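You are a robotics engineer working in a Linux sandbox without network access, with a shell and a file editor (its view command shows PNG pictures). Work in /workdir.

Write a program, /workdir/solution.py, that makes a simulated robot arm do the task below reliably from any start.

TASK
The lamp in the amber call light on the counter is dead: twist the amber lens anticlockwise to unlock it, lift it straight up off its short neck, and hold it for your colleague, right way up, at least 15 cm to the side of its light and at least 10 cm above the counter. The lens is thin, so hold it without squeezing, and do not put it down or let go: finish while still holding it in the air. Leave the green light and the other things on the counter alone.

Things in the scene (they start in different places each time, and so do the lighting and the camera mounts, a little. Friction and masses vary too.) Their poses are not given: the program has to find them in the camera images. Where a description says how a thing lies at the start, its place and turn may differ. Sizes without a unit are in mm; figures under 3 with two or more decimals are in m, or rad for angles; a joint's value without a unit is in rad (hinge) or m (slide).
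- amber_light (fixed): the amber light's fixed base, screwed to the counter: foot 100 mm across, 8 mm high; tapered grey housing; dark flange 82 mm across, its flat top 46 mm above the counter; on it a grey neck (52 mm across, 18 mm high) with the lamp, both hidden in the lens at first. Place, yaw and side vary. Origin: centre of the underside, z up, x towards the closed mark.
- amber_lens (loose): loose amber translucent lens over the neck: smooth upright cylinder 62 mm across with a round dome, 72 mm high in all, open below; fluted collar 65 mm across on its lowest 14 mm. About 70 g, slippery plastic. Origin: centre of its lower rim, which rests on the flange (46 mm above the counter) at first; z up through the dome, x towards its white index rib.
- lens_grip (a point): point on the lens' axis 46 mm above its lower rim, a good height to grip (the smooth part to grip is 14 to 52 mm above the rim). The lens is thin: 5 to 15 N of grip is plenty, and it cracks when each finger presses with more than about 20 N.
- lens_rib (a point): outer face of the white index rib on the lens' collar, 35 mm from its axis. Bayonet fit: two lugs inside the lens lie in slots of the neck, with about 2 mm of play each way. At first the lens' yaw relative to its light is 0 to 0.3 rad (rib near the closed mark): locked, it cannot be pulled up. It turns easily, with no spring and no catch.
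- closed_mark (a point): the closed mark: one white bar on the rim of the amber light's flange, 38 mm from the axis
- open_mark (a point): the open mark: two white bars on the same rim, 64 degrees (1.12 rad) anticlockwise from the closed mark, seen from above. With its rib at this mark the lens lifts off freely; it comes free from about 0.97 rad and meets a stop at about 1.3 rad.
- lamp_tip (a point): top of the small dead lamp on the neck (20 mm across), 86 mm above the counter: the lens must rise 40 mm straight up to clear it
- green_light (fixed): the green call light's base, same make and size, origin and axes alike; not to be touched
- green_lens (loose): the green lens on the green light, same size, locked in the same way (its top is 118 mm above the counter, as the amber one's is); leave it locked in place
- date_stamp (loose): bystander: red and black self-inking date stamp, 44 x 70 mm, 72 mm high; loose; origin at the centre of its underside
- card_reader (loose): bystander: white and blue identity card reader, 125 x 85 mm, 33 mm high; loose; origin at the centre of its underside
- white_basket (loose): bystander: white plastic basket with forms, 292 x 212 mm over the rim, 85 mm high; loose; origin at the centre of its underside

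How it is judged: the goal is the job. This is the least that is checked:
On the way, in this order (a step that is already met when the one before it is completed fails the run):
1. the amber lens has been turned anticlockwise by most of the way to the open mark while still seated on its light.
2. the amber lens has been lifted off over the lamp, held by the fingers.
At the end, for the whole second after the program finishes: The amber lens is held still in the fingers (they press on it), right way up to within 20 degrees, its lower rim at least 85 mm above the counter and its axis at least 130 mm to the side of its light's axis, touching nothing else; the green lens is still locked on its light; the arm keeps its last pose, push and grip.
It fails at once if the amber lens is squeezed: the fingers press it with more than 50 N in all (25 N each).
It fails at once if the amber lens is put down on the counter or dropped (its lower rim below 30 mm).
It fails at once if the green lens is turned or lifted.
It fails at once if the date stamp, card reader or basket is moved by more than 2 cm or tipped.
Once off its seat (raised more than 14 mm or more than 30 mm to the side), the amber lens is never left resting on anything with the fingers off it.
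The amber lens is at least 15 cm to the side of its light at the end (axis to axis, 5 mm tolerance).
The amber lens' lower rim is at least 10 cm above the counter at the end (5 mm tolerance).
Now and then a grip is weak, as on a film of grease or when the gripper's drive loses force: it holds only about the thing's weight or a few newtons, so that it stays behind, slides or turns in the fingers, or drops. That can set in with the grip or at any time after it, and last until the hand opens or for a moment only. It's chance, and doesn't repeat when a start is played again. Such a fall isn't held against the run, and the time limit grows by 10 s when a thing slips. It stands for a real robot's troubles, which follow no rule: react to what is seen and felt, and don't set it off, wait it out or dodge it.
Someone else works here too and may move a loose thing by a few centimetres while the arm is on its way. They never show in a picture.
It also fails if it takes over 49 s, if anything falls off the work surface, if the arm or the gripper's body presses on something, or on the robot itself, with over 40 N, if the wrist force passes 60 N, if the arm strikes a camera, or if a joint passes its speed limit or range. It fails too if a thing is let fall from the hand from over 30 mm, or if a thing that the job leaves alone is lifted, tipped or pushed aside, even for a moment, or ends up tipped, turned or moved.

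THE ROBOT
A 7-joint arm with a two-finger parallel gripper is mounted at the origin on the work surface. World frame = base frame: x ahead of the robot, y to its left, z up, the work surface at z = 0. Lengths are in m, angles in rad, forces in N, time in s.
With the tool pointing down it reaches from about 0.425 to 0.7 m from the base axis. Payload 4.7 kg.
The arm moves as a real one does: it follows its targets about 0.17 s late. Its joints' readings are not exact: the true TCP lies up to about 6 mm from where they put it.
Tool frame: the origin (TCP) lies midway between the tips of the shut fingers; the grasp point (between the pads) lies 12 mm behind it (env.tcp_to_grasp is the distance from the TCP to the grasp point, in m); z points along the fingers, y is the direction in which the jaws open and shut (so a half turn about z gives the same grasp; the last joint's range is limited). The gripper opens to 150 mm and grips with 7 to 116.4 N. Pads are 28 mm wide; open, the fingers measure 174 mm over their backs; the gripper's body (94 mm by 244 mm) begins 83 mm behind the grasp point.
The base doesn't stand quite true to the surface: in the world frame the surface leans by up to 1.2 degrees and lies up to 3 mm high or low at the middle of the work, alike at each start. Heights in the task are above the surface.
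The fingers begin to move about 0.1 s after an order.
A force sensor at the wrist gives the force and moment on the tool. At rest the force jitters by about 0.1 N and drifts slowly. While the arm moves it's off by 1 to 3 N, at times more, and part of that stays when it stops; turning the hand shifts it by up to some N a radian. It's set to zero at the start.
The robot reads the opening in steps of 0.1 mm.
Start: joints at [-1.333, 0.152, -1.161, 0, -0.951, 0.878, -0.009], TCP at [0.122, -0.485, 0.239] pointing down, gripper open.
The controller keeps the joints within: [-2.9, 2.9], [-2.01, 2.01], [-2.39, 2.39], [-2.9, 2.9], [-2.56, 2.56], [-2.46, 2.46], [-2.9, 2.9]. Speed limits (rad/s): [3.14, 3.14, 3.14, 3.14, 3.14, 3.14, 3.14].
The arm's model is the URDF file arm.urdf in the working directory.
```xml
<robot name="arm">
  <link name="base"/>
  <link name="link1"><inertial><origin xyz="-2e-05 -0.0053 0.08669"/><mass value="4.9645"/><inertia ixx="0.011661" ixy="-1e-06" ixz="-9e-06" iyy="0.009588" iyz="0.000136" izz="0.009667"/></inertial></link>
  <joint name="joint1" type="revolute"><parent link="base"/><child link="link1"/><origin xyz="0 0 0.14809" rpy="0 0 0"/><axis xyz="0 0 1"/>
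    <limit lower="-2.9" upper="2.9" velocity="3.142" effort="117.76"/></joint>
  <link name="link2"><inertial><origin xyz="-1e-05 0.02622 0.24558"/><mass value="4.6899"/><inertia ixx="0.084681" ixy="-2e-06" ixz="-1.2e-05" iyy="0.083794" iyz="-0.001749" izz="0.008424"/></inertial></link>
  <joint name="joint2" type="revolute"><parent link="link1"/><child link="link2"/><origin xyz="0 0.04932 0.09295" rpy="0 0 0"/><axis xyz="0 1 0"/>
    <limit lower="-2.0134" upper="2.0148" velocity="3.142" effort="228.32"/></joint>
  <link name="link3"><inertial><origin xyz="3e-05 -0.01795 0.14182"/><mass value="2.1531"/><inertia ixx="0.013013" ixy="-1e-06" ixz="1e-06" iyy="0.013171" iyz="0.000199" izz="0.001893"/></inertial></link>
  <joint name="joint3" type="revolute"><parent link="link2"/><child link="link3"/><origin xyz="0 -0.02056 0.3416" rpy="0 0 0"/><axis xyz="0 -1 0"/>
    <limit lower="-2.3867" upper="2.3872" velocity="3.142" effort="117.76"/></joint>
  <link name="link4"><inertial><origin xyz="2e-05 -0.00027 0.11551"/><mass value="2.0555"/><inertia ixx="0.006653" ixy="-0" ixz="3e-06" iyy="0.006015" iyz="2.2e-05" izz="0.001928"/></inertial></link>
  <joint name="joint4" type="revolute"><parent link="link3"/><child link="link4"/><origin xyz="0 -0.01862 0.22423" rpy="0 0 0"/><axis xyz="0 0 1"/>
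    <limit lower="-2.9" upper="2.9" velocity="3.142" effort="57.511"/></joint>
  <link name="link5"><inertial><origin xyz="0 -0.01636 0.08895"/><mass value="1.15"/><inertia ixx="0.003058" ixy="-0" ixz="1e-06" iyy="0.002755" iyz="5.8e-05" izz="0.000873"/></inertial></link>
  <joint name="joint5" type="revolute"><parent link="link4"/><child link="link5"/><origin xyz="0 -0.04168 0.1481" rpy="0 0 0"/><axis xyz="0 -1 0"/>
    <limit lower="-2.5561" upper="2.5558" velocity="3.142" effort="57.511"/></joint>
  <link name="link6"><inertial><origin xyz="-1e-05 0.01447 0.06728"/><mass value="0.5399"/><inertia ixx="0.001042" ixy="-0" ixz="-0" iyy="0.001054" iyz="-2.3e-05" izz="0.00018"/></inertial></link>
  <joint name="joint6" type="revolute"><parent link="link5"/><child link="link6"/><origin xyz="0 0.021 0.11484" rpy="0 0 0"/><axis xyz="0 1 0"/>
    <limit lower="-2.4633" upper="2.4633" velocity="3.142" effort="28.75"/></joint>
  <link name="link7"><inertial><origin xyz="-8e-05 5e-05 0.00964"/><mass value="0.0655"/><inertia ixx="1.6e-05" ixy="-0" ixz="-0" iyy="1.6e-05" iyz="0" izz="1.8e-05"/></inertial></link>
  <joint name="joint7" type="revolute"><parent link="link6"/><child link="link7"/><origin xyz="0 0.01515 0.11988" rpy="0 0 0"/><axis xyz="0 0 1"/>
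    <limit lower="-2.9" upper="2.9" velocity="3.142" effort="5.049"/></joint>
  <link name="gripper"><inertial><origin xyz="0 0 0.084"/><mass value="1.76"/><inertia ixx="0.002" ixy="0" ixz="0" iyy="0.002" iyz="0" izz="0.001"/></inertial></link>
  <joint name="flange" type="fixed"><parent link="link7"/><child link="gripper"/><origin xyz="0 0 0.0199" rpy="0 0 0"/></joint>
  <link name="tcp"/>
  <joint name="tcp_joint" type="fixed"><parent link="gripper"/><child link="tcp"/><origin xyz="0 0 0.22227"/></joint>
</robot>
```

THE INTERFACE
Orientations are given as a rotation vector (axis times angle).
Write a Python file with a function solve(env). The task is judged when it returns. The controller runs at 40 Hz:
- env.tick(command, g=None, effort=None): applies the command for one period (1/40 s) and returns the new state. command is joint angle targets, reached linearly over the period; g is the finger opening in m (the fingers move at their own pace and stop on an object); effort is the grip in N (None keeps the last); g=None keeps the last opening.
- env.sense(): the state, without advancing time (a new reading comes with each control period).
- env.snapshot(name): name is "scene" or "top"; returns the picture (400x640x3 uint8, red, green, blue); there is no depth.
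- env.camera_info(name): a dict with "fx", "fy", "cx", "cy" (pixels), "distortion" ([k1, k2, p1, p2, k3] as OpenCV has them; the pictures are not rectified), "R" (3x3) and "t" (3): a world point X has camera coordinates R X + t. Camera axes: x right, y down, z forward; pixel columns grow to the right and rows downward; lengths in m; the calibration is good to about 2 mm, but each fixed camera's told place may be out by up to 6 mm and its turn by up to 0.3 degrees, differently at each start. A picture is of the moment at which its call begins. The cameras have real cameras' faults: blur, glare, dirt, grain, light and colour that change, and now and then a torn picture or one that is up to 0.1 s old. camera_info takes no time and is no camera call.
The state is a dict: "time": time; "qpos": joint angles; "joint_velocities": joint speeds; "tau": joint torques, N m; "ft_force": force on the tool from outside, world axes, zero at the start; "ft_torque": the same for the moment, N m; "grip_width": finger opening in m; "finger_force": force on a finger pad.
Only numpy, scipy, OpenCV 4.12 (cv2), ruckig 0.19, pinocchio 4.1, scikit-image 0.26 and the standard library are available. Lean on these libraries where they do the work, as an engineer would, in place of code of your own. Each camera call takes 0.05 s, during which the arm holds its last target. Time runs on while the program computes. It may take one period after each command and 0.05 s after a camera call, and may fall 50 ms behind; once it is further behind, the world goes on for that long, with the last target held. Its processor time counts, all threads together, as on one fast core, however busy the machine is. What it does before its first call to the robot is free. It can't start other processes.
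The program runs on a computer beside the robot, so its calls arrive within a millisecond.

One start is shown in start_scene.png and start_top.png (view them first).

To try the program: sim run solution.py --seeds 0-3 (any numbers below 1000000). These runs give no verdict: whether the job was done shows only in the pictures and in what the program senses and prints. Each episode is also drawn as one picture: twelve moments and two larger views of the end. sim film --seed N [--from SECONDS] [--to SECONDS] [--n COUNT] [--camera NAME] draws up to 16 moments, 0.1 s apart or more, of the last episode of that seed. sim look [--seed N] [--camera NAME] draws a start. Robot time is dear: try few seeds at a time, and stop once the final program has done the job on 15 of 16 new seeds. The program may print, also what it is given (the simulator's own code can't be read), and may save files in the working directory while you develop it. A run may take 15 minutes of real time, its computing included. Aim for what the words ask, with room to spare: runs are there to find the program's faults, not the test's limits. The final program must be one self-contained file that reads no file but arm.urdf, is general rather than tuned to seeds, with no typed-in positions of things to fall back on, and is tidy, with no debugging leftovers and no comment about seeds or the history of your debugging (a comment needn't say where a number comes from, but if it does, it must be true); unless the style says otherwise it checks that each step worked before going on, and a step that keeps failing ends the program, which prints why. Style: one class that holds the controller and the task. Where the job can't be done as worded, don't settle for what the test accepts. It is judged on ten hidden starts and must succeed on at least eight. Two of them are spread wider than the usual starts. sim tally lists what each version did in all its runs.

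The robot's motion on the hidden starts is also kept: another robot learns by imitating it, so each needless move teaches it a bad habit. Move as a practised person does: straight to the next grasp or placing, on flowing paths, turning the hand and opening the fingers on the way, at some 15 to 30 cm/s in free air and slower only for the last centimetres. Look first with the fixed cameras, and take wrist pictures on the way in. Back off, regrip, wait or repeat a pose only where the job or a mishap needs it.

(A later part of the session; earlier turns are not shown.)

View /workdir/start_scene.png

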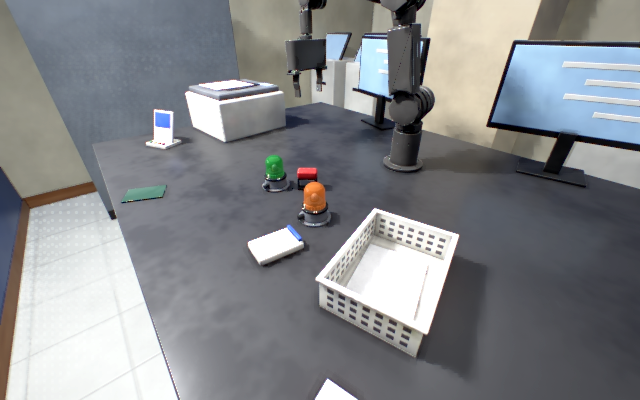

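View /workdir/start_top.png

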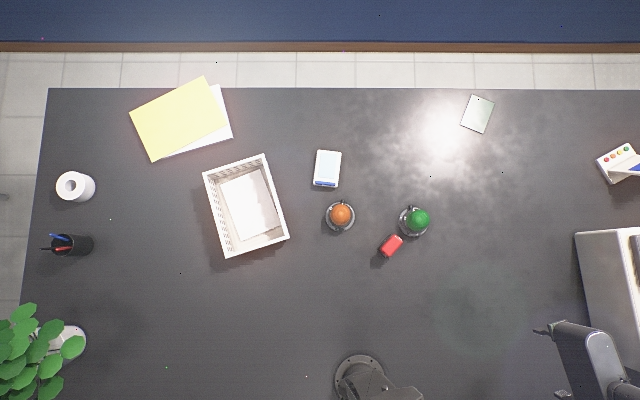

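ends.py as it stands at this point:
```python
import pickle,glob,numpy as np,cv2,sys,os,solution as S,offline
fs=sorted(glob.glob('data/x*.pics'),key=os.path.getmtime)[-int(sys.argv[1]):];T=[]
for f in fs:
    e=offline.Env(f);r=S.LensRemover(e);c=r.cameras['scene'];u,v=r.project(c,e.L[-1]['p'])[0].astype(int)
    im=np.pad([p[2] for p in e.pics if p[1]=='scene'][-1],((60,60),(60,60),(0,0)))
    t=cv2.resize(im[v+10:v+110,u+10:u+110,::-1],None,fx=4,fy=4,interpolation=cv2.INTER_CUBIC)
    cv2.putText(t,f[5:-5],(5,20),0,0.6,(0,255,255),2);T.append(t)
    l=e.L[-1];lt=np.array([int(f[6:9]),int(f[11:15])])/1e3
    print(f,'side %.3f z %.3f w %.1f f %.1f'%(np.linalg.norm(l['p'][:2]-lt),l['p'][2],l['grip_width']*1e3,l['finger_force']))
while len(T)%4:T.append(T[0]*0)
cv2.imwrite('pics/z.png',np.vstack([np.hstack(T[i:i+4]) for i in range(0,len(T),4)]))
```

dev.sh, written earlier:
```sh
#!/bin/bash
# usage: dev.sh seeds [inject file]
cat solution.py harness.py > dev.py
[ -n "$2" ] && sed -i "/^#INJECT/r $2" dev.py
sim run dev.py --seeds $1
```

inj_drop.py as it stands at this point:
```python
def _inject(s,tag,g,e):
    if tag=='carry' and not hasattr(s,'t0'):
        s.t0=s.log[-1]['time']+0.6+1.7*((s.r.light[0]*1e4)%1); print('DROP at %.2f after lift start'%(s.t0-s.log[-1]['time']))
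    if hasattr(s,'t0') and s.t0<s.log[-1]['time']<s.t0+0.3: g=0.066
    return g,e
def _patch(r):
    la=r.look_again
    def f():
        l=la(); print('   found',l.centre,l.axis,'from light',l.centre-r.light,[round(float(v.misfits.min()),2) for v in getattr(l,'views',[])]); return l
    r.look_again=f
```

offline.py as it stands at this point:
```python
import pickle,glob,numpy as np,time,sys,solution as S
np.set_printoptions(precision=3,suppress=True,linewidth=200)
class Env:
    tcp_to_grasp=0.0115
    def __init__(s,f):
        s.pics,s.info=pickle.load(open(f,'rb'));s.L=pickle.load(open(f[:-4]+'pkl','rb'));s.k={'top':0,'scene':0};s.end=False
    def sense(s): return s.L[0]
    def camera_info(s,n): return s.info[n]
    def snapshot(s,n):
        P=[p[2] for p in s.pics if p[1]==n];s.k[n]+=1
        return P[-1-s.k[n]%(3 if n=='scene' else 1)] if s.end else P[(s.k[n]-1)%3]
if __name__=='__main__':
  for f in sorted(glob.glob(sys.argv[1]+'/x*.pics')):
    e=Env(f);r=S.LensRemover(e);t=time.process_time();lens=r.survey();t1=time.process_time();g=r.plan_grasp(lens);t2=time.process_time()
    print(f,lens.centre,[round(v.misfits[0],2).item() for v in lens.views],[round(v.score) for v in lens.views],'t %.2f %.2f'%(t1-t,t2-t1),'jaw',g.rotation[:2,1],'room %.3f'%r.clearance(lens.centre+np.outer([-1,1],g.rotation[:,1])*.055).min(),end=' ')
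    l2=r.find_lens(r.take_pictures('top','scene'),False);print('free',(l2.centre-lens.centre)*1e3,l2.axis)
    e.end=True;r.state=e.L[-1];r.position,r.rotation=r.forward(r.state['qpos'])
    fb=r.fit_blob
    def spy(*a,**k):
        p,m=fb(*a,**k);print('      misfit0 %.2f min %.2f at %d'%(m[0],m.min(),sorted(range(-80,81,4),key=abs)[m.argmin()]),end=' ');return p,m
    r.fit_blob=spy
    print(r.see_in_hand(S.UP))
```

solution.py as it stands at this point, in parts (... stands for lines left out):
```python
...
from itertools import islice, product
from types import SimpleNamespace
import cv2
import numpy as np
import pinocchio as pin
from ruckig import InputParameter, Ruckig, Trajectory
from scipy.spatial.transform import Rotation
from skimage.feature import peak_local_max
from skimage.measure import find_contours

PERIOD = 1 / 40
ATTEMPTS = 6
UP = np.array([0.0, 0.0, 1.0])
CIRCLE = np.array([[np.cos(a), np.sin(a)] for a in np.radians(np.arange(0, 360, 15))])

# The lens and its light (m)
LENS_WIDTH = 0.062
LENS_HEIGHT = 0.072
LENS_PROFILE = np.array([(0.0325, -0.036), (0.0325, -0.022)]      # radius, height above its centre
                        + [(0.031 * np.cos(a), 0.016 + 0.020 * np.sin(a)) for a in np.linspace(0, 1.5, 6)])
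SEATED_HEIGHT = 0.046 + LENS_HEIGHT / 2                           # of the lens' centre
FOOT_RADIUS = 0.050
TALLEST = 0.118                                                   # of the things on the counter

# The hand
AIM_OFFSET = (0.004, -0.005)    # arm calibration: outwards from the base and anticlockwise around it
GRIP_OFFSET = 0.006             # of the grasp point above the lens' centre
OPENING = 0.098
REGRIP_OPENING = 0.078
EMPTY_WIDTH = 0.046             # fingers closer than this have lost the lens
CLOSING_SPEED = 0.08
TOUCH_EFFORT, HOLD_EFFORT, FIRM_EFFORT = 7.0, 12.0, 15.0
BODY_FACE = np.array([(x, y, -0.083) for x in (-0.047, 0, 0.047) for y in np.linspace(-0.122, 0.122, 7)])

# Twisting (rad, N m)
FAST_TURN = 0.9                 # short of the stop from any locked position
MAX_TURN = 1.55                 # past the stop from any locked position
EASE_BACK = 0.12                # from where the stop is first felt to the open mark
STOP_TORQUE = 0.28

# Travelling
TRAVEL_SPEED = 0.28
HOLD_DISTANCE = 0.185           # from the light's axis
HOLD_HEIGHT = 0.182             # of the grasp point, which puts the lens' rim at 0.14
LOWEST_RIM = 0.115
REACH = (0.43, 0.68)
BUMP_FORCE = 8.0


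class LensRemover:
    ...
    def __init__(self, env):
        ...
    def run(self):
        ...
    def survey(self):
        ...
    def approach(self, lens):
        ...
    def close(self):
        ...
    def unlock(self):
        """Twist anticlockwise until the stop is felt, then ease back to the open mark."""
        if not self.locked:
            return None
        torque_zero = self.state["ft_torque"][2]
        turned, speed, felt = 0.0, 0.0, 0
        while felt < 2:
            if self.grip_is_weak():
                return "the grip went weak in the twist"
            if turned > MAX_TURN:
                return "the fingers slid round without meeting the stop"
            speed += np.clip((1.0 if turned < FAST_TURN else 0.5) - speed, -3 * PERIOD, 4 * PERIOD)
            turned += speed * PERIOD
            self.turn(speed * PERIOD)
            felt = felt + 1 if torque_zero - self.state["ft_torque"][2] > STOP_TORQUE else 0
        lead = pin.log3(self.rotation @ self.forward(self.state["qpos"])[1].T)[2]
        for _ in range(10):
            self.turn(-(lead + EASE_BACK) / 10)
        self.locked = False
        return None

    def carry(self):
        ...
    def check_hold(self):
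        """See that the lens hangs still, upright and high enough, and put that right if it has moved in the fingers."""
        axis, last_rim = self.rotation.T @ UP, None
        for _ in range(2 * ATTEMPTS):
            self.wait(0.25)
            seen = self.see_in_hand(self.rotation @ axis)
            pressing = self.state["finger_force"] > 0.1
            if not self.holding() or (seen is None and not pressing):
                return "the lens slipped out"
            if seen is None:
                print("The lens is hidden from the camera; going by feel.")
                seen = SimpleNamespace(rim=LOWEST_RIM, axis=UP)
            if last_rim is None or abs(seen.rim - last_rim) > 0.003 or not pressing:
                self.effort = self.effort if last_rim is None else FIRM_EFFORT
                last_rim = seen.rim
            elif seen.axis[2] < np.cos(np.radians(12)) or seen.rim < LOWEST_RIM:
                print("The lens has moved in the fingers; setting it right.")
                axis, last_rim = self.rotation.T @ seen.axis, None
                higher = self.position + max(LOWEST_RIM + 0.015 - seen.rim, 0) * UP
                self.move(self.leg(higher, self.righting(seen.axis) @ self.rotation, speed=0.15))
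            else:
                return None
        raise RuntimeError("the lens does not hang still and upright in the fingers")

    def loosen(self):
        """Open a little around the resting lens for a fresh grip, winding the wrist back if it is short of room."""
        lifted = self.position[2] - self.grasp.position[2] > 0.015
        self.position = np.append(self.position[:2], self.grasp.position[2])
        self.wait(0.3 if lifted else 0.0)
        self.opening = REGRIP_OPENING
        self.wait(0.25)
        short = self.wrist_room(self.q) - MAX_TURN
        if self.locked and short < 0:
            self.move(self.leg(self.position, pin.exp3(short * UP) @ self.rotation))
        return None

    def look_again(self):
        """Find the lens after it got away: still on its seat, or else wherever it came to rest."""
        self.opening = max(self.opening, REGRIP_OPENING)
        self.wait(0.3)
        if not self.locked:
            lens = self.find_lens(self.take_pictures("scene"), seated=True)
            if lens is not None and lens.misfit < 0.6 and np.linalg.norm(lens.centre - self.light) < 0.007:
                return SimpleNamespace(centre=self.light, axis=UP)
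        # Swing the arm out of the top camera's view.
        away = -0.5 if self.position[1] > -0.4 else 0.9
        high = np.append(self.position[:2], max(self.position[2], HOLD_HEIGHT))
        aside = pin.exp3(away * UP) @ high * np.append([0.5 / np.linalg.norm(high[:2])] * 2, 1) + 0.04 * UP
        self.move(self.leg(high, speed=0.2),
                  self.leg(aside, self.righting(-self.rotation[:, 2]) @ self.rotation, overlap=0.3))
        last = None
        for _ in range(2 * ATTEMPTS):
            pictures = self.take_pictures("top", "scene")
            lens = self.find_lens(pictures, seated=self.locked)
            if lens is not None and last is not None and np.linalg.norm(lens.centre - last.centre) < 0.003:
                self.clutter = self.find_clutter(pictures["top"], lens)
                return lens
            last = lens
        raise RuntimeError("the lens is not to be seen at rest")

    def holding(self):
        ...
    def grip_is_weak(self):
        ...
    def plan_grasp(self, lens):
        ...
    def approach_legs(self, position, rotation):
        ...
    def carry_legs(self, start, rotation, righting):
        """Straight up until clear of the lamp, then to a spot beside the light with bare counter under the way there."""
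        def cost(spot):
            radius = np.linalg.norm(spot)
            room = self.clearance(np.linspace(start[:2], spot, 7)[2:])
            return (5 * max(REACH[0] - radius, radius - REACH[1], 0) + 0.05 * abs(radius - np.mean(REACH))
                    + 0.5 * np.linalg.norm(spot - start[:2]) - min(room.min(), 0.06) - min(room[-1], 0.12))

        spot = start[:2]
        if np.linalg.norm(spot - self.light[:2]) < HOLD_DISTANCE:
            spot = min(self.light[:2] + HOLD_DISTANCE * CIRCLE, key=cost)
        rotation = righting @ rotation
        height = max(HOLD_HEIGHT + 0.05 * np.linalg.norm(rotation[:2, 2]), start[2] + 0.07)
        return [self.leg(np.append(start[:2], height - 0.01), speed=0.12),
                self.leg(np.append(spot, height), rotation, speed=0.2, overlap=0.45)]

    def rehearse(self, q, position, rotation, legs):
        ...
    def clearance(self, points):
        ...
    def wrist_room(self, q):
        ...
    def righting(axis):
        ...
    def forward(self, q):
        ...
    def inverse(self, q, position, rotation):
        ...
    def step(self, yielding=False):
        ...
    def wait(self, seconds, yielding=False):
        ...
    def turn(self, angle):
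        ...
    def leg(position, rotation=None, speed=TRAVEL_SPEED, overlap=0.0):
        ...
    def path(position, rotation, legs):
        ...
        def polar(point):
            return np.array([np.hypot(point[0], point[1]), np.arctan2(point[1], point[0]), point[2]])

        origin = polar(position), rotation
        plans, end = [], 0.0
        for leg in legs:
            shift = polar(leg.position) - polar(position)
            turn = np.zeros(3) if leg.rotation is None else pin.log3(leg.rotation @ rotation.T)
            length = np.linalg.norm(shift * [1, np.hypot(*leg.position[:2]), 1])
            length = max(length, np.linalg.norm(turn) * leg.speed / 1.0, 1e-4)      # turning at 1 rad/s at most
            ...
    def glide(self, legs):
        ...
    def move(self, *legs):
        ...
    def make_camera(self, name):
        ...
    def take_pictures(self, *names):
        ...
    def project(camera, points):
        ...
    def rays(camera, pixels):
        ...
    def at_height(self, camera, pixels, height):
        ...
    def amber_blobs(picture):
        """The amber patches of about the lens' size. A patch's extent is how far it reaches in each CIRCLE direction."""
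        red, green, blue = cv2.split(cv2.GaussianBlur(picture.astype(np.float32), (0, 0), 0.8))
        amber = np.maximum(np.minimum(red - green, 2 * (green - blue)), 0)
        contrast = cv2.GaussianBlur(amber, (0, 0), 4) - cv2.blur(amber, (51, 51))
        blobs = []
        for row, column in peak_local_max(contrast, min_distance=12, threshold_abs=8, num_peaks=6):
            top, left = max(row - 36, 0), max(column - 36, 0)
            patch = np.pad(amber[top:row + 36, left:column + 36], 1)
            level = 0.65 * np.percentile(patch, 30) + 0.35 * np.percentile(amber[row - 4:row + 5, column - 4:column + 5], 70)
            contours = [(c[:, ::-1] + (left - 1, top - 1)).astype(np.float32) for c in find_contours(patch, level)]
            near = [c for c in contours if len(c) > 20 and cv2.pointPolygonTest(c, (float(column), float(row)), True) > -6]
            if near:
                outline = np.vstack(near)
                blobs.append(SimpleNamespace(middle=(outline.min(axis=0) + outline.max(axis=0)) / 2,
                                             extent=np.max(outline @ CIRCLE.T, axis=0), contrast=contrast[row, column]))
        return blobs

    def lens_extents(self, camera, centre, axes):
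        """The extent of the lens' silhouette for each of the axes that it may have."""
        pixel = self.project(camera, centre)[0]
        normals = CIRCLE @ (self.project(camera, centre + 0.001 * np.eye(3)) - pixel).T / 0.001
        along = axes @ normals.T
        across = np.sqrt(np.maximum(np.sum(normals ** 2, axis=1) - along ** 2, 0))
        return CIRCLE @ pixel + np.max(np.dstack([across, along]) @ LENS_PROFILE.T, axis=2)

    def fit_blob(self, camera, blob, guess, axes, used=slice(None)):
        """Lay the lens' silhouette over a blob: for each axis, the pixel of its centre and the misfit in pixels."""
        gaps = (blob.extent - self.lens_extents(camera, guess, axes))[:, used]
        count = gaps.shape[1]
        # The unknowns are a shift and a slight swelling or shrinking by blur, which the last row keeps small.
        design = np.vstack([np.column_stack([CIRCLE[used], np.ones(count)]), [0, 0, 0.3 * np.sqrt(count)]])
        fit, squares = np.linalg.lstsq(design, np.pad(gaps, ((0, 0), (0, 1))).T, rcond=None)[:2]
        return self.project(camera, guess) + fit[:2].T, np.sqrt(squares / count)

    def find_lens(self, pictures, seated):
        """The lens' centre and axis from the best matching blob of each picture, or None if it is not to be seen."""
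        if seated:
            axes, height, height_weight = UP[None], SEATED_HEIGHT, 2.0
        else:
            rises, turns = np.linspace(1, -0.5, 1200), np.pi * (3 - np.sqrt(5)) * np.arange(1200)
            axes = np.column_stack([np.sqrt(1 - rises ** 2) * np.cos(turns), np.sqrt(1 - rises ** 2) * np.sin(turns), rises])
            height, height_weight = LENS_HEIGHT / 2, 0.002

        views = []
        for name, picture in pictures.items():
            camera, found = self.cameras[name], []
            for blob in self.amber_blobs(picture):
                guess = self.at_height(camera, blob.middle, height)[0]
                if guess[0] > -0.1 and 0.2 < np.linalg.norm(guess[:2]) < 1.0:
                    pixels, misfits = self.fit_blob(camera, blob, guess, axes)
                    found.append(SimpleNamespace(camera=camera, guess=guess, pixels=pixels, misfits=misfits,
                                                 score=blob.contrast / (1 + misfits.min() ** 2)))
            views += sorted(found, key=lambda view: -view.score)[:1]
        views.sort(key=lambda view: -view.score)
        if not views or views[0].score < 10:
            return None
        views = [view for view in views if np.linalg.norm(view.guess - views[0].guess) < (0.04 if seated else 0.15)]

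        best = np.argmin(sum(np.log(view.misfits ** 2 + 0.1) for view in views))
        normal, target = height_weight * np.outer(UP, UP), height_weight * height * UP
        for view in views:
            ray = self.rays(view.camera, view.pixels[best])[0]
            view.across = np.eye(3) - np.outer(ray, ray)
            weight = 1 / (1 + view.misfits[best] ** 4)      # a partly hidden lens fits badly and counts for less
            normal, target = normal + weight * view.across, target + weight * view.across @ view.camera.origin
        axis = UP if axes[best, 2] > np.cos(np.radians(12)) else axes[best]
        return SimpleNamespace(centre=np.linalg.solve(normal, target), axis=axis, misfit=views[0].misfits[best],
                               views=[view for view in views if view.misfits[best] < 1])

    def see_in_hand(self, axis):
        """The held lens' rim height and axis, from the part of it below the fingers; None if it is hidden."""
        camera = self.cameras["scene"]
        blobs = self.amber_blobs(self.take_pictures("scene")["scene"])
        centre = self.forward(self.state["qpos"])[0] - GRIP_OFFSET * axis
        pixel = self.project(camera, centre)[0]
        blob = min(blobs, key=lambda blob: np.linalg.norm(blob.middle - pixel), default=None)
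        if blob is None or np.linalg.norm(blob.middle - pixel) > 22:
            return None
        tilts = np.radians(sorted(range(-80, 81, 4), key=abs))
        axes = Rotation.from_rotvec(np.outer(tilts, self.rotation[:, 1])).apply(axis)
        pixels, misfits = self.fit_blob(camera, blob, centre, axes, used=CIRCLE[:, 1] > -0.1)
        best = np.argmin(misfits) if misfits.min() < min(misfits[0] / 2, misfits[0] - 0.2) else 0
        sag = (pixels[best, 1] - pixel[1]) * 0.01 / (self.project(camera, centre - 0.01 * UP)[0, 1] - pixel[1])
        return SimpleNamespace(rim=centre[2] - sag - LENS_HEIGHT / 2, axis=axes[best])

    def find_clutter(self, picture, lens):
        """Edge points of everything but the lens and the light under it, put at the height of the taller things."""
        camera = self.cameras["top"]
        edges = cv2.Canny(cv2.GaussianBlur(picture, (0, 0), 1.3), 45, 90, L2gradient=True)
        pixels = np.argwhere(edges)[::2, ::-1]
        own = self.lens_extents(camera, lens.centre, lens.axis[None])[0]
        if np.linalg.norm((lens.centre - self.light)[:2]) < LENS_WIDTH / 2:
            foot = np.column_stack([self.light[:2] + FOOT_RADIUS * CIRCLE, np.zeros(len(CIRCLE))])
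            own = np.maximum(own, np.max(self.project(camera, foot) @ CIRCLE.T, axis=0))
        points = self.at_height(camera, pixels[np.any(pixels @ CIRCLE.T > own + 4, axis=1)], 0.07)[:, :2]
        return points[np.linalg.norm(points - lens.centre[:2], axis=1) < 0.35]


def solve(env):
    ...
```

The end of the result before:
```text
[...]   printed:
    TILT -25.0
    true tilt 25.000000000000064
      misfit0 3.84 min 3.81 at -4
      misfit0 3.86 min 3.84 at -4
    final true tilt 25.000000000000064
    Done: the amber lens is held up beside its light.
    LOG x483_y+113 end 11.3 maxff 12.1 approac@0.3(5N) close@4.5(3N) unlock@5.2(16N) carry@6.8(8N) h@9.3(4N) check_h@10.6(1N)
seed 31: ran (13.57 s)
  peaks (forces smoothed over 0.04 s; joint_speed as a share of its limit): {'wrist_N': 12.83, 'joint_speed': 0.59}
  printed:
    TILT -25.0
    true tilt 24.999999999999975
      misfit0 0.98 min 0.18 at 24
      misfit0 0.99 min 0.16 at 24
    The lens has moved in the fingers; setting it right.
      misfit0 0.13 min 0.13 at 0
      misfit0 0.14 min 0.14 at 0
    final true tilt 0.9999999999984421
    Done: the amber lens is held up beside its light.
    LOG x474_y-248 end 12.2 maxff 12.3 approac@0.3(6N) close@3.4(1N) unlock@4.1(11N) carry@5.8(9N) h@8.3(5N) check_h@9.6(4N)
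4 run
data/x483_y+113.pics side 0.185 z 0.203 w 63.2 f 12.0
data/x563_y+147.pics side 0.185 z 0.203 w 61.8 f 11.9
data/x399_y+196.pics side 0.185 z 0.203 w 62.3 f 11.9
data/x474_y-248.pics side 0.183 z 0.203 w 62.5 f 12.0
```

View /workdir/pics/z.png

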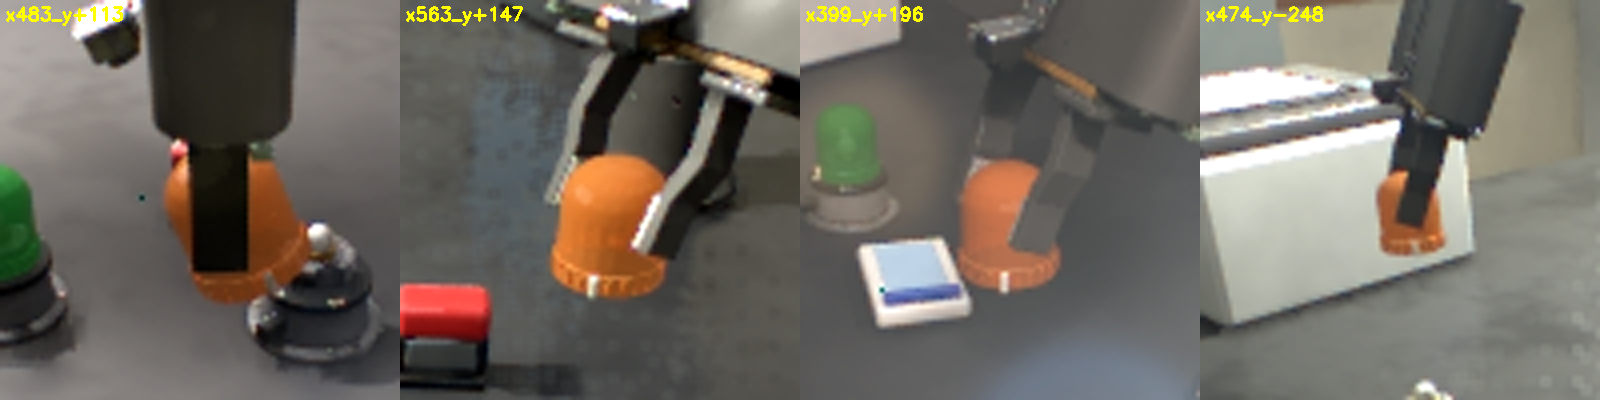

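```bash
cd /workdir; python3 - <<'E'
s=open('solution.py').read()
def rep(a,b,new):
    global s
    i=s.index(a); j=s.index(b,i); s=s[:i]+new+s[j:]
rep('        blob = min(blobs, key','    def find_clutter','''        pixels_per_metre = (self.project(camera, centre - 0.01 * UP)[0, 1] - pixel[1]) / 0.01
        # A finger in front of the lens may split it into two blobs.
        parts = [blob.extent for blob in blobs if np.linalg.norm(blob.middle - pixel) < 0.05 * pixels_per_metre]
        if not parts:
            return None
        tilts = np.radians(sorted(range(-80, 81, 4), key=abs))
        axes = Rotation.from_rotvec(np.outer(tilts, self.rotation[:, 1])).apply(axis)
        pixels, misfits = self.fit_extent(camera, np.max(parts, axis=0), centre, axes, used=CIRCLE[:, 1] > -0.1)
        if misfits.min() > GOOD_FIT:
            return None
        best = np.argmin(misfits) if misfits.min() < min(misfits[0] / 2, misfits[0] - 0.25) else 0
        sag = (pixels[best, 1] - pixel[1]) / pixels_per_metre
        return SimpleNamespace(rim=centre[2] - sag - LENS_HEIGHT / 2, axis=axes[best])

''')
s=s.replace("def fit_blob(self, camera, blob, guess","def fit_extent(self, camera, extent, guess").replace("gaps = (blob.extent -","gaps = (extent -").replace("self.fit_blob(camera, blob, guess, axes)","self.fit_extent(camera, blob.extent, guess, axes)")
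s=s.replace("lens.misfit < 0.6","lens.misfit < GOOD_FIT").replace("\n# The hand\n","GOOD_FIT = 0.6                                                    # pixels between its silhouette and a picture\n\n# The hand\n")
s=s.replace("The lens is hidden from the camera; going by feel.","The camera has no clear view of the lens; going by feel.").replace("None if it is hidden.","None without a clear view.")
open('solution.py','w').write(s)
E
sed -i 's/fit_blob/fit_extent/g' offline.py inj_tilt.py; python3 offline.py old | grep -v ^old | cut -c1-150; mkdir -p tilt; mv data/x* tilt/
python3 - <<'E'
import offline,solution as S,numpy as np
e=offline.Env('tilt/x483_y+113.pics');r=S.LensRemover(e);r.survey();e.end=True;e.sense=lambda:e.L[-1];r.state=e.L[-1];r.position,r.rotation=r.forward(r.state['qpos'])
fb=r.fit_extent
def spy(*a,**k):
    p,m=fb(*a,**k);print(m[0],m.min(),sorted(range(-80,81,4),key=abs)[m.argmin()]);return p,m
r.fit_extent=spy;print(r.see_in_hand(S.UP))
E
```

```text
None
None
None
None
None
None
None
None
None
None
None
None
None
None
None
None
None
None
None
None
None
None
1.4695816988660608 0.37857884025313804 20
namespace(rim=np.float64(0.16510487919687777), axis=array([ 0.287, -0.186,  0.94 ]))
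```

```bash
cd /workdir; sed -i 's/def sense(s): return s.L\[0\]/def sense(s): return s.L[-1 if s.end else 0]/' offline.py; python3 offline.py old | grep -v ^old | cut -c1-150
cat > inj_misc.py <<'E'
def _inject(s,tag,g,e):
    if s.mode=='behind' and tag=='carry':
        if not hasattr(s,'t0'): s.t0=s.log[-1]['time']+0.22
        if s.t0<s.log[-1]['time']<s.t0+0.55: g=0.065
    if s.mode=='early' and tag=='carry':
        if not hasattr(s,'t0'): s.t0=s.log[-1]['time']+0.65
        if s.t0<s.log[-1]['time']<s.t0+0.3: g=0.066
    return g,e
def _patch(r):
    import os
    for m in ('behind','locked','early','bump','grease'):
        try: os.close(os.open('data/claim_'+m,os.O_CREAT|os.O_EXCL)); break
        except FileExistsError: pass
    r.env.mode=m; print('MODE',m)
    la=r.look_again
    def f():
        l=la(); print('   found',l.centre,l.axis,'from light',l.centre-r.light,[round(float(v.misfits.min()),2) for v in getattr(l,'views',[])]); return l
    r.look_again=f
    if m=='locked': r.locked=False
    if m=='bump':
        pg=r.plan_grasp
        def p(lens):
            g=pg(lens); g.position=g.position+0.05*g.rotation[:,1]; r.plan_grasp=pg; return g
        r.plan_grasp=p
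    if m=='grease':
        un=r.unlock
        def u():
            global STOP_TORQUE
            k=STOP_TORQUE; STOP_TORQUE=9; o=un(); STOP_TORQUE=k; r.unlock=un; return o
        r.unlock=u
E
./dev.sh 32-36 inj_misc.py | grep -v drawn; python3 ends.py 5
```

View /workdir/pics/z.png

```text
      misfit0 0.17 min 0.17 at 0 namespace(rim=np.float64(0.13828817636966662), axis=array([0., 0., 1.]))
      misfit0 0.14 min 0.14 at 0 namespace(rim=np.float64(0.13395698177194), axis=array([0., 0., 1.]))
      misfit0 0.17 min 0.17 at 0 namespace(rim=np.float64(0.13383547744708024), axis=array([0., 0., 1.]))
      misfit0 0.50 min 0.41 at -4 namespace(rim=np.float64(0.127412742658211), axis=array([0., 0., 1.]))
      misfit0 0.34 min 0.34 at 0 namespace(rim=np.float64(0.13857793917411762), axis=array([0., 0., 1.]))
      misfit0 0.25 min 0.25 at 0 namespace(rim=np.float64(0.1359356128284567), axis=array([0., 0., 1.]))
      misfit0 0.13 min 0.13 at 0 namespace(rim=np.float64(0.13417872170042586), axis=array([0., 0., 1.]))
      misfit0 0.25 min 0.25 at 0 namespace(rim=np.float64(0.13752345323546922), axis=array([0., 0., 1.]))
      misfit0 0.23 min 0.16 at 4 namespace(rim=np.float64(0.14007829934728552), axis=array([0., 0., 1.]))
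      misfit0 0.45 min 0.38 at 4 namespace(rim=np.float64(0.1390084624152896), axis=array([0., 0., 1.]))
      misfit0 0.17 min 0.17 at 0 namespace(rim=np.float64(0.13638456583211217), axis=array([0., 0., 1.]))
      misfit0 0.23 min 0.19 at -52 namespace(rim=np.float64(0.13689824417250637), axis=array([0., 0., 1.]))
      misfit0 0.25 min 0.25 at 0 namespace(rim=np.float64(0.13709419013331264), axis=array([0., 0., 1.]))
      misfit0 0.19 min 0.19 at 0 namespace(rim=np.float64(0.13940526016944182), axis=array([0., 0., 1.]))
      misfit0 0.14 min 0.14 at 0 namespace(rim=np.float64(0.1370615959200396), axis=array([0., 0., 1.]))
      misfit0 0.10 min 0.10 at 0 namespace(rim=np.float64(0.13156948365961693), axis=array([0., 0., 1.]))
      misfit0 0.28 min 0.28 at 0 namespace(rim=np.float64(0.14020854764946838), axis=array([0., 0., 1.]))
      misfit0 0.18 min 0.18 at 4 namespace(rim=np.float64(0.12565583592080926), axis=array([0., 0., 1.]))
      misfit0 0.54 min 0.51 at 4 namespace(rim=np.float64(0.1355997131265518), axis=array([0., 0., 1.]))
      misfit0 0.21 min 0.21 at 0 namespace(rim=np.float64(0.13622000400318016), axis=array([0., 0., 1.]))
      misfit0 0.21 min 0.16 at 4 namespace(rim=np.float64(0.12773247277792202), axis=array([0., 0., 1.]))
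      misfit0 0.17 min 0.17 at 0 namespace(rim=np.float64(0.13054526967844163), axis=array([0., 0., 1.]))
seed 32: ran (17.32 s)
  peaks (forces smoothed over 0.04 s; joint_speed as a share of its limit): {'wrist_N': 46.84, 'joint_speed': 0.32}
  printed:
    MODE bump
    4.5 s: the hand came down on something; trying again.
       found [ 0.619 -0.109  0.083] [0. 0. 1.] from light [-0.    -0.001 -0.002] [0.27, 0.19]
    Done: the amber lens is held up beside its light.
    LOG x620_y-108 end 15.9 maxff 28.7 approac@0.3(56N) look_ag@4.5(4N) approac@7.8(4N) close@10.4(1N) unlock@11.1(4N) carry@12.9(7N) check_h@15.2(6N)
seed 33: ran (15.95 s)
  peaks (forces smoothed over 0.04 s; joint_speed as a share of its limit): {'wrist_N': 9.1, 'joint_speed': 0.33}
  printed:
    MODE behind
    7.8 s: the lens slipped out; trying again.
       found [ 0.576 -0.146  0.083] [0. 0. 1.] from light [0. 0. 0.] []
    Done: the amber lens is held up beside its light.
    LOG x576_y-146 end 14.6 maxff 12.0 approac@0.3(4N) close@4.1(8N) unlock@4.8(9N) carry@6.8(3N) look_ag@7.8(6N) approac@8.3(4N) close@10.8(4N) carry@11.5(5N) check_h@13.8(5N)
seed 34: ran (13.16 s, 0.06 s of it while the program computed)
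  peaks (forces smoothed over 0.04 s; joint_speed as a share of its limit): {'wrist_N': 23.11, 'joint_speed': 0.32}
  printed:
    MODE locked
    6.0 s: the lens is still locked; trying again.
    Done: the amber lens is held up beside its light.
    LOG x449_y+194 end 11.8 maxff 12.1 approac@0.4(4N) close@4.9(1N) carry@5.5(28N) loosen@6.0(50N) close@6.6(3N) unlock@7.0(9N) carry@8.7(6N) check_h@11.0(7N)
seed 35: ran (14.62 s)
  peaks (forces smoothed over 0.04 s; joint_speed as a share of its limit): {'wrist_N': 12.84, 'joint_speed': 0.32}
  printed:
    MODE early
    6.7 s: the lens slipped out; trying again.
       found [ 0.417 -0.2    0.083] [0. 0. 1.] from light [0. 0. 0.] []
    9.4 s: the grip went weak before the lift; trying again.
    Done: the amber lens is held up beside its light.
    LOG x417_y-200 end 13.2 maxff 12.0 approac@0.3(4N) close@3.2(1N) unlock@3.9(12N) carry@5.5(2N) look_ag@6.7(5N) approac@7.1(9N) close@8.6(10N) carry@9.2(4N) loosen@9.4(3N) close@9.7(7N) carry@10.1(4N) check_h@12.4(5N)
seed 36: ran (13.82 s, 0.07 s of it while the program computed)
  peaks (forces smoothed over 0.04 s; joint_speed as a share of its limit): {'wrist_N': 9.23, 'joint_speed': 0.32}
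  printed:
    MODE grease
    8.0 s: the fingers slid round without meeting the stop; trying again.
    Done: the amber lens is held up beside its light.
    LOG x409_y+261 end 12.4 maxff 12.4 approac@0.4(6N) close@5.1(1N) unlock@5.8(6N) loosen@8.1(16N) close@8.3(5N) unlock@8.7(2N) carry@9.3(9N) check_h@11.7(4N)
5 run
data/x449_y+194.pics side 0.185 z 0.182 w 62.6 f 12.0
data/x576_y-146.pics side 0.183 z 0.182 w 62.4 f 12.0
data/x620_y-108.pics side 0.186 z 0.182 w 61.8 f 12.0
data/x417_y-200.pics side 0.184 z 0.182 w 61.6 f 12.0
data/x409_y+261.pics side 0.185 z 0.182 w 63.0 f 12.0
```

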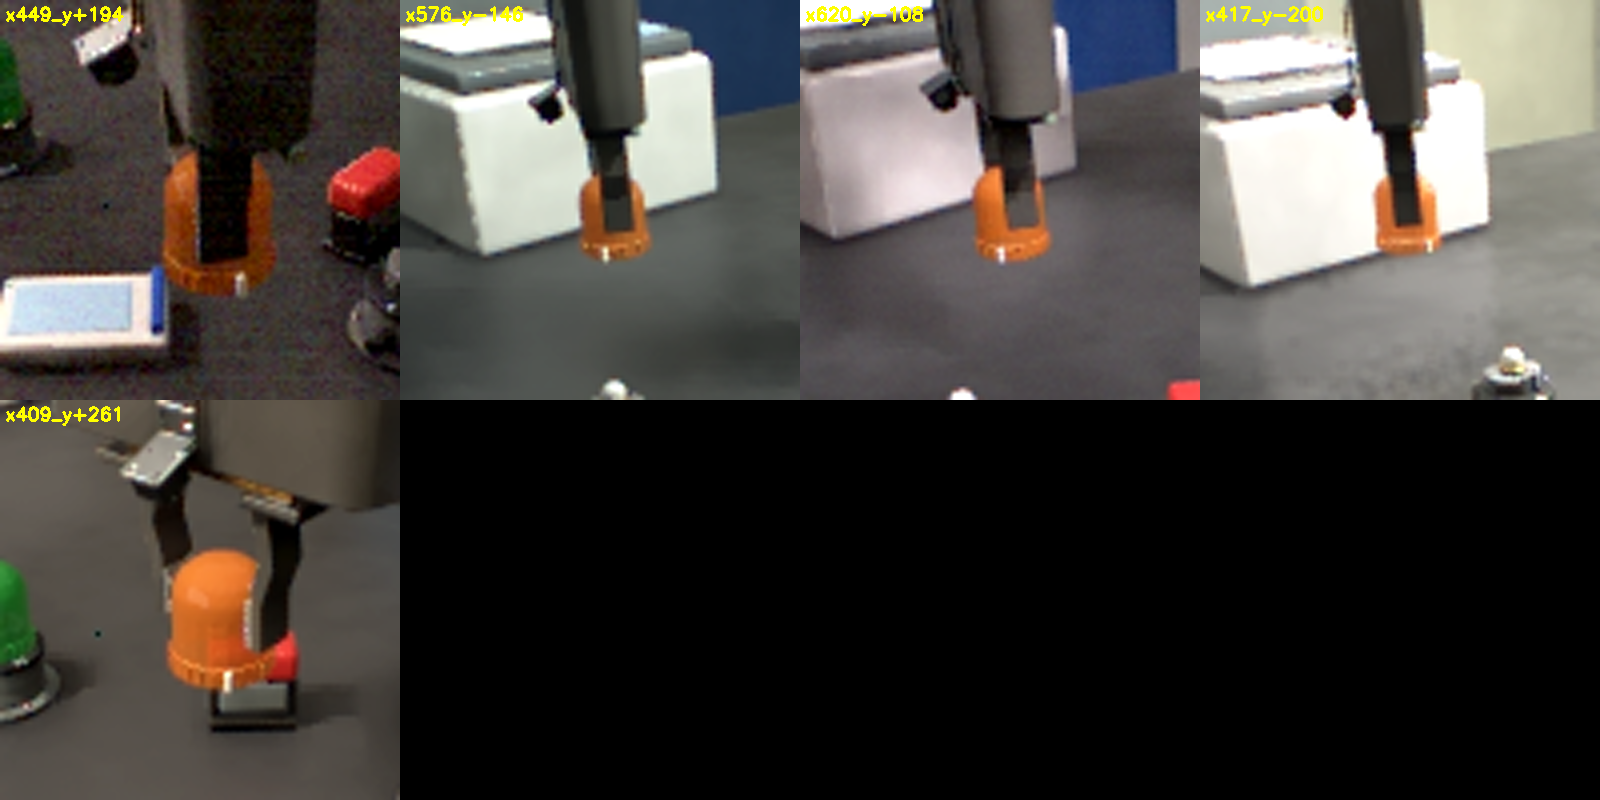

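```bash
cd /workdir; python3 - <<'E'
s=open('solution.py').read()
def rep(a,b,new):
    global s
    i=s.index(a); j=s.index(b,i); s=s[:i]+new+s[j:]
rep('        lifted = self.position','        self.opening = REGRIP_OPENING','''        self.position = np.append(self.position[:2], self.grasp.position[2])
''')
rep('        away = -0.5','        last = None','''        bearing = np.arctan2(self.position[1], self.position[0])
        bearing += -0.5 if bearing > -0.9 else 0.9
        high = np.append(self.position[:2], max(self.position[2], HOLD_HEIGHT))
        aside = np.array([0.5 * np.cos(bearing), 0.5 * np.sin(bearing), HOLD_HEIGHT + 0.04])
        downwards = self.righting(-self.rotation[:, 2]) @ self.rotation
        self.move(self.leg(high, speed=0.2), self.leg(aside, downwards, overlap=0.3))
''')
rep('            rises, turns = np.linspace','\n        views = []','''            axes, height, height_weight = ALL_AXES, LENS_HEIGHT / 2, 0.002
''')
s=s.replace('''
# The lens and its light (m)''','''ALL_AXES = np.array([(np.sqrt(1 - z * z) * np.cos(2.4 * k), np.sqrt(1 - z * z) * np.sin(2.4 * k), z)
                     for k, z in enumerate(np.linspace(1, -0.5, 1200))])      # an even spiral over the sphere

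# The lens and its light (m)''')
s=s.replace('''            level = 0.65 * np.percentile(patch, 30) + 0.35 * np.percentile(amber[row - 4:row + 5, column - 4:column + 5], 70)
''','''            core = amber[row - 4:row + 5, column - 4:column + 5]
            level = 0.65 * np.percentile(patch, 30) + 0.35 * np.percentile(core, 70)
''')
s=s.replace('''            near = [c for c in contours if len(c) > 20 and cv2.pointPolygonTest(c, (float(column), float(row)), True) > -6]
''','''            peak = float(column), float(row)
            near = [c for c in contours if len(c) > 20 and cv2.pointPolygonTest(c, peak, True) > -6]
''')
s=s.replace("The amber patches of about the lens' size. A patch's extent is how far it reaches in each CIRCLE direction.","The amber patches of about the lens' size, with their extent: their reach in each CIRCLE direction.")
s=s.replace("Straight up until clear of the lamp, then to a spot beside the light with bare counter under the way there.","Straight up until clear of the lamp, then over bare counter to a spot beside the light.")
s=s.replace("length = max(length, np.linalg.norm(turn) * leg.speed / 1.0, 1e-4)      # turning at 1 rad/s at most","length = max(length, np.linalg.norm(turn) * leg.speed / TURN_SPEED, 1e-4)")
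s=s.replace("TRAVEL_SPEED = 0.28\n","TRAVEL_SPEED = 0.28\nTURN_SPEED = 1.0\n").replace("(1.0 if turned < FAST_TURN else 0.5) - speed","TURN_SPEED * (1.0 if turned < FAST_TURN else 0.5) - speed")
s=s.replace("FAST_TURN = 0.9                 # short of the stop from any locked position","FAST_TURN = 0.9                 # short of the stop from the usual locked positions")
open('solution.py','w').write(s)
E
awk 'length>120{print FILENAME": "FNR": "length}' solution.py
python3 - <<'E'
import offline,solution as S,numpy as np,time
from types import SimpleNamespace as N
e=offline.Env('old/x556_y+062.pics');r=S.LensRemover(e);r.clutter=np.zeros((0,2))
for rad in (0.33,0.38,0.45,0.6,0.7,0.75,0.78):
    o=[]
    for a in (-0.9,-0.5,0,0.5,0.9):
        c=np.array([rad*np.cos(a),rad*np.sin(a),0.082]);r.light=c
        try: g=r.plan_grasp(N(centre=c,axis=S.UP)); o.append(np.round(r.carry_legs(g.position,g.rotation,g.righting)[1].position[:2],2))
        except RuntimeError: o.append('X')
    print(rad,*o)
r.locked=False;r.light=np.array([.55,0.3,.082])
for rad in (0.3,0.38,0.5,0.62,0.72,0.8):
    o=[];t=time.process_time()
    for a in np.radians(np.arange(0,360,45)):
        try:
            g=r.plan_grasp(N(centre=np.array([rad*.95,-rad*.31,0.031]),axis=np.array([np.cos(a),np.sin(a),0]))); o.append('%2d'%np.degrees(np.arccos(-(g.righting@g.rotation)[2,2])))
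        except RuntimeError: o.append(' X')
    print(rad,*o,'%.2f s'%((time.process_time()-t)/8))
E
mkdir -p misc; mv data/x* data/claim* misc/; sed -i 's/+0.6+1.7\*/+0.9+1.0*/' inj_drop.py; ./dev.sh 37-40 inj_drop.py; python3 ends.py 4
```

View /workdir/pics/z.png

```text
0.33 [ 0.25 -0.44] [ 0.42 -0.29] [ 0.51 -0.05] [0.47 0.21] [0.37 0.35]
0.38 [ 0.28 -0.48] [ 0.43 -0.34] [ 0.54 -0.09] [0.52 0.18] [0.4  0.39]
0.45 [ 0.19 -0.51] [ 0.39 -0.4 ] [ 0.54 -0.16] [0.56 0.12] [0.46 0.3 ]
0.6 [ 0.19 -0.52] [ 0.4  -0.42] [ 0.55 -0.18] [0.57 0.11] [0.47 0.31]
0.7 [ 0.26 -0.5 ] [ 0.44 -0.38] [ 0.54 -0.09] [0.52 0.18] [0.44 0.36]
0.75 [ 0.34 -0.46] [ 0.48 -0.31] [ 0.57 -0.05] [0.53 0.23] [0.37 0.43]
0.78 [ 0.35 -0.48] [ 0.51 -0.33] [ 0.6  -0.05] [0.55 0.24] [0.39 0.45]
0.3 45 45 45  X  X 45 45 45 0.07 s
0.38 45 45 45 74 74 45 45 45 0.07 s
0.5 45 45 45 59 59 45 45 45 0.07 s
0.62 74 45 45 45 45 45 45 74 0.09 s
0.72  X  X 45 45 45 45 74  X 0.09 s
0.8  X  X 45 45 45 45  X  X 0.04 s
seed 37: ran (21.5 s, 0.05 s of it while the program computed)
  peaks (forces smoothed over 0.04 s; joint_speed as a share of its limit): {'wrist_N': 8.39, 'joint_speed': 0.43}
  printed:
    DROP at 1.18 after lift start
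    7.9 s: the lens slipped out; trying again.
       found [ 0.316 -0.597  0.045] [0. 0. 1.] from light [-0.167 -0.372 -0.036] [0.21, 0.31]
    The lens has moved in the fingers; setting it right.
    The camera has no clear view of the lens; going by feel.
    The camera has no clear view of the lens; going by feel.
    Done: the amber lens is held up beside its light.
    LOG x483_y-225 end 20.1 maxff 15.0 approac@0.3(7N) close@3.5(1N) unlock@4.2(5N) carry@6.2(5N) look_ag@8.0(4N) approac@10.8(3N) close@13.9(1N) carry@14.6(3N) check_h@16.2(4N)
seed 38: ran (22.68 s, 0.13 s of it while the program computed)
  peaks (forces smoothed over 0.04 s; joint_speed as a share of its limit): {'wrist_N': 9.71, 'joint_speed': 0.32}
  printed:
    DROP at 1.02 after lift start
    8.7 s: the lens slipped out; trying again.
       found [0.699 0.275 0.04 ] [-0.881 -0.439  0.179] from light [ 0.233  0.111 -0.042] [0.14]
    The camera has no clear view of the lens; going by feel.
    The camera has no clear view of the lens; going by feel.
    Done: the amber lens is held up beside its light.
    LOG x466_y+163 end 21.3 maxff 12.0 approac@0.4(6N) close@4.8(2N) unlock@5.4(7N) carry@7.2(3N) look_ag@8.7(7N) approac@11.8(6N) close@15.3(1N) carry@16.0(3N) check_h@20.5(1N)
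seed 39: ran (21.89 s, 0.09 s of it while the program computed)
  peaks (forces smoothed over 0.04 s; joint_speed as a share of its limit): {'wrist_N': 12.85, 'joint_speed': 0.59}
  printed:
    DROP at 0.97 after lift start
    7.8 s: the lens slipped out; trying again.
       found [ 0.637 -0.313  0.033] [-0.543  0.839 -0.003] from light [ 0.18  -0.178 -0.049] [0.23, 0.13]
    Done: the amber lens is held up beside its light.
    LOG x457_y-135 end 20.5 maxff 12.0 approac@0.3(5N) close@3.5(1N) unlock@4.2(11N) carry@6.3(2N) look_ag@7.8(14N) approac@10.8(5N) close@14.1(1N) carry@14.8(4N) check_h@19.7(2N)
seed 40: ran (22.13 s, 0.08 s of it while the program computed)
  peaks (forces smoothed over 0.04 s; joint_speed as a share of its limit): {'wrist_N': 15.05, 'joint_speed': 0.38}
  printed:
    DROP at 1.00 after lift start
    7.8 s: the lens slipped out; trying again.
       found [ 0.48  -0.496  0.027] [0.459 0.888 0.027] from light [-0.058 -0.302 -0.054] [0.14, 0.1]
    Done: the amber lens is held up beside its light.
    LOG x538_y-194 end 20.7 maxff 12.0 approac@0.3(5N) close@3.8(9N) unlock@4.5(9N) carry@6.3(3N) look_ag@7.8(5N) approac@10.8(3N) close@14.3(0N) carry@15.0(3N) check_h@20.0(1N)
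seed 37 drawn, picture: /workdir/pics/film_54_37.png
seed 38 drawn, picture: /workdir/pics/film_54_38.png
seed 39 drawn, picture: /workdir/pics/film_54_39.png
seed 40 drawn, picture: /workdir/pics/film_54_40.png
4 run
data/x483_y-225.pics side 0.414 z 0.182 w 61.6 f 15.0
data/x466_y+163.pics side 0.257 z 0.230 w 61.7 f 12.0
data/x457_y-135.pics side 0.253 z 0.217 w 62.2 f 11.9
data/x538_y-194.pics side 0.308 z 0.218 w 62.2 f 11.9
```

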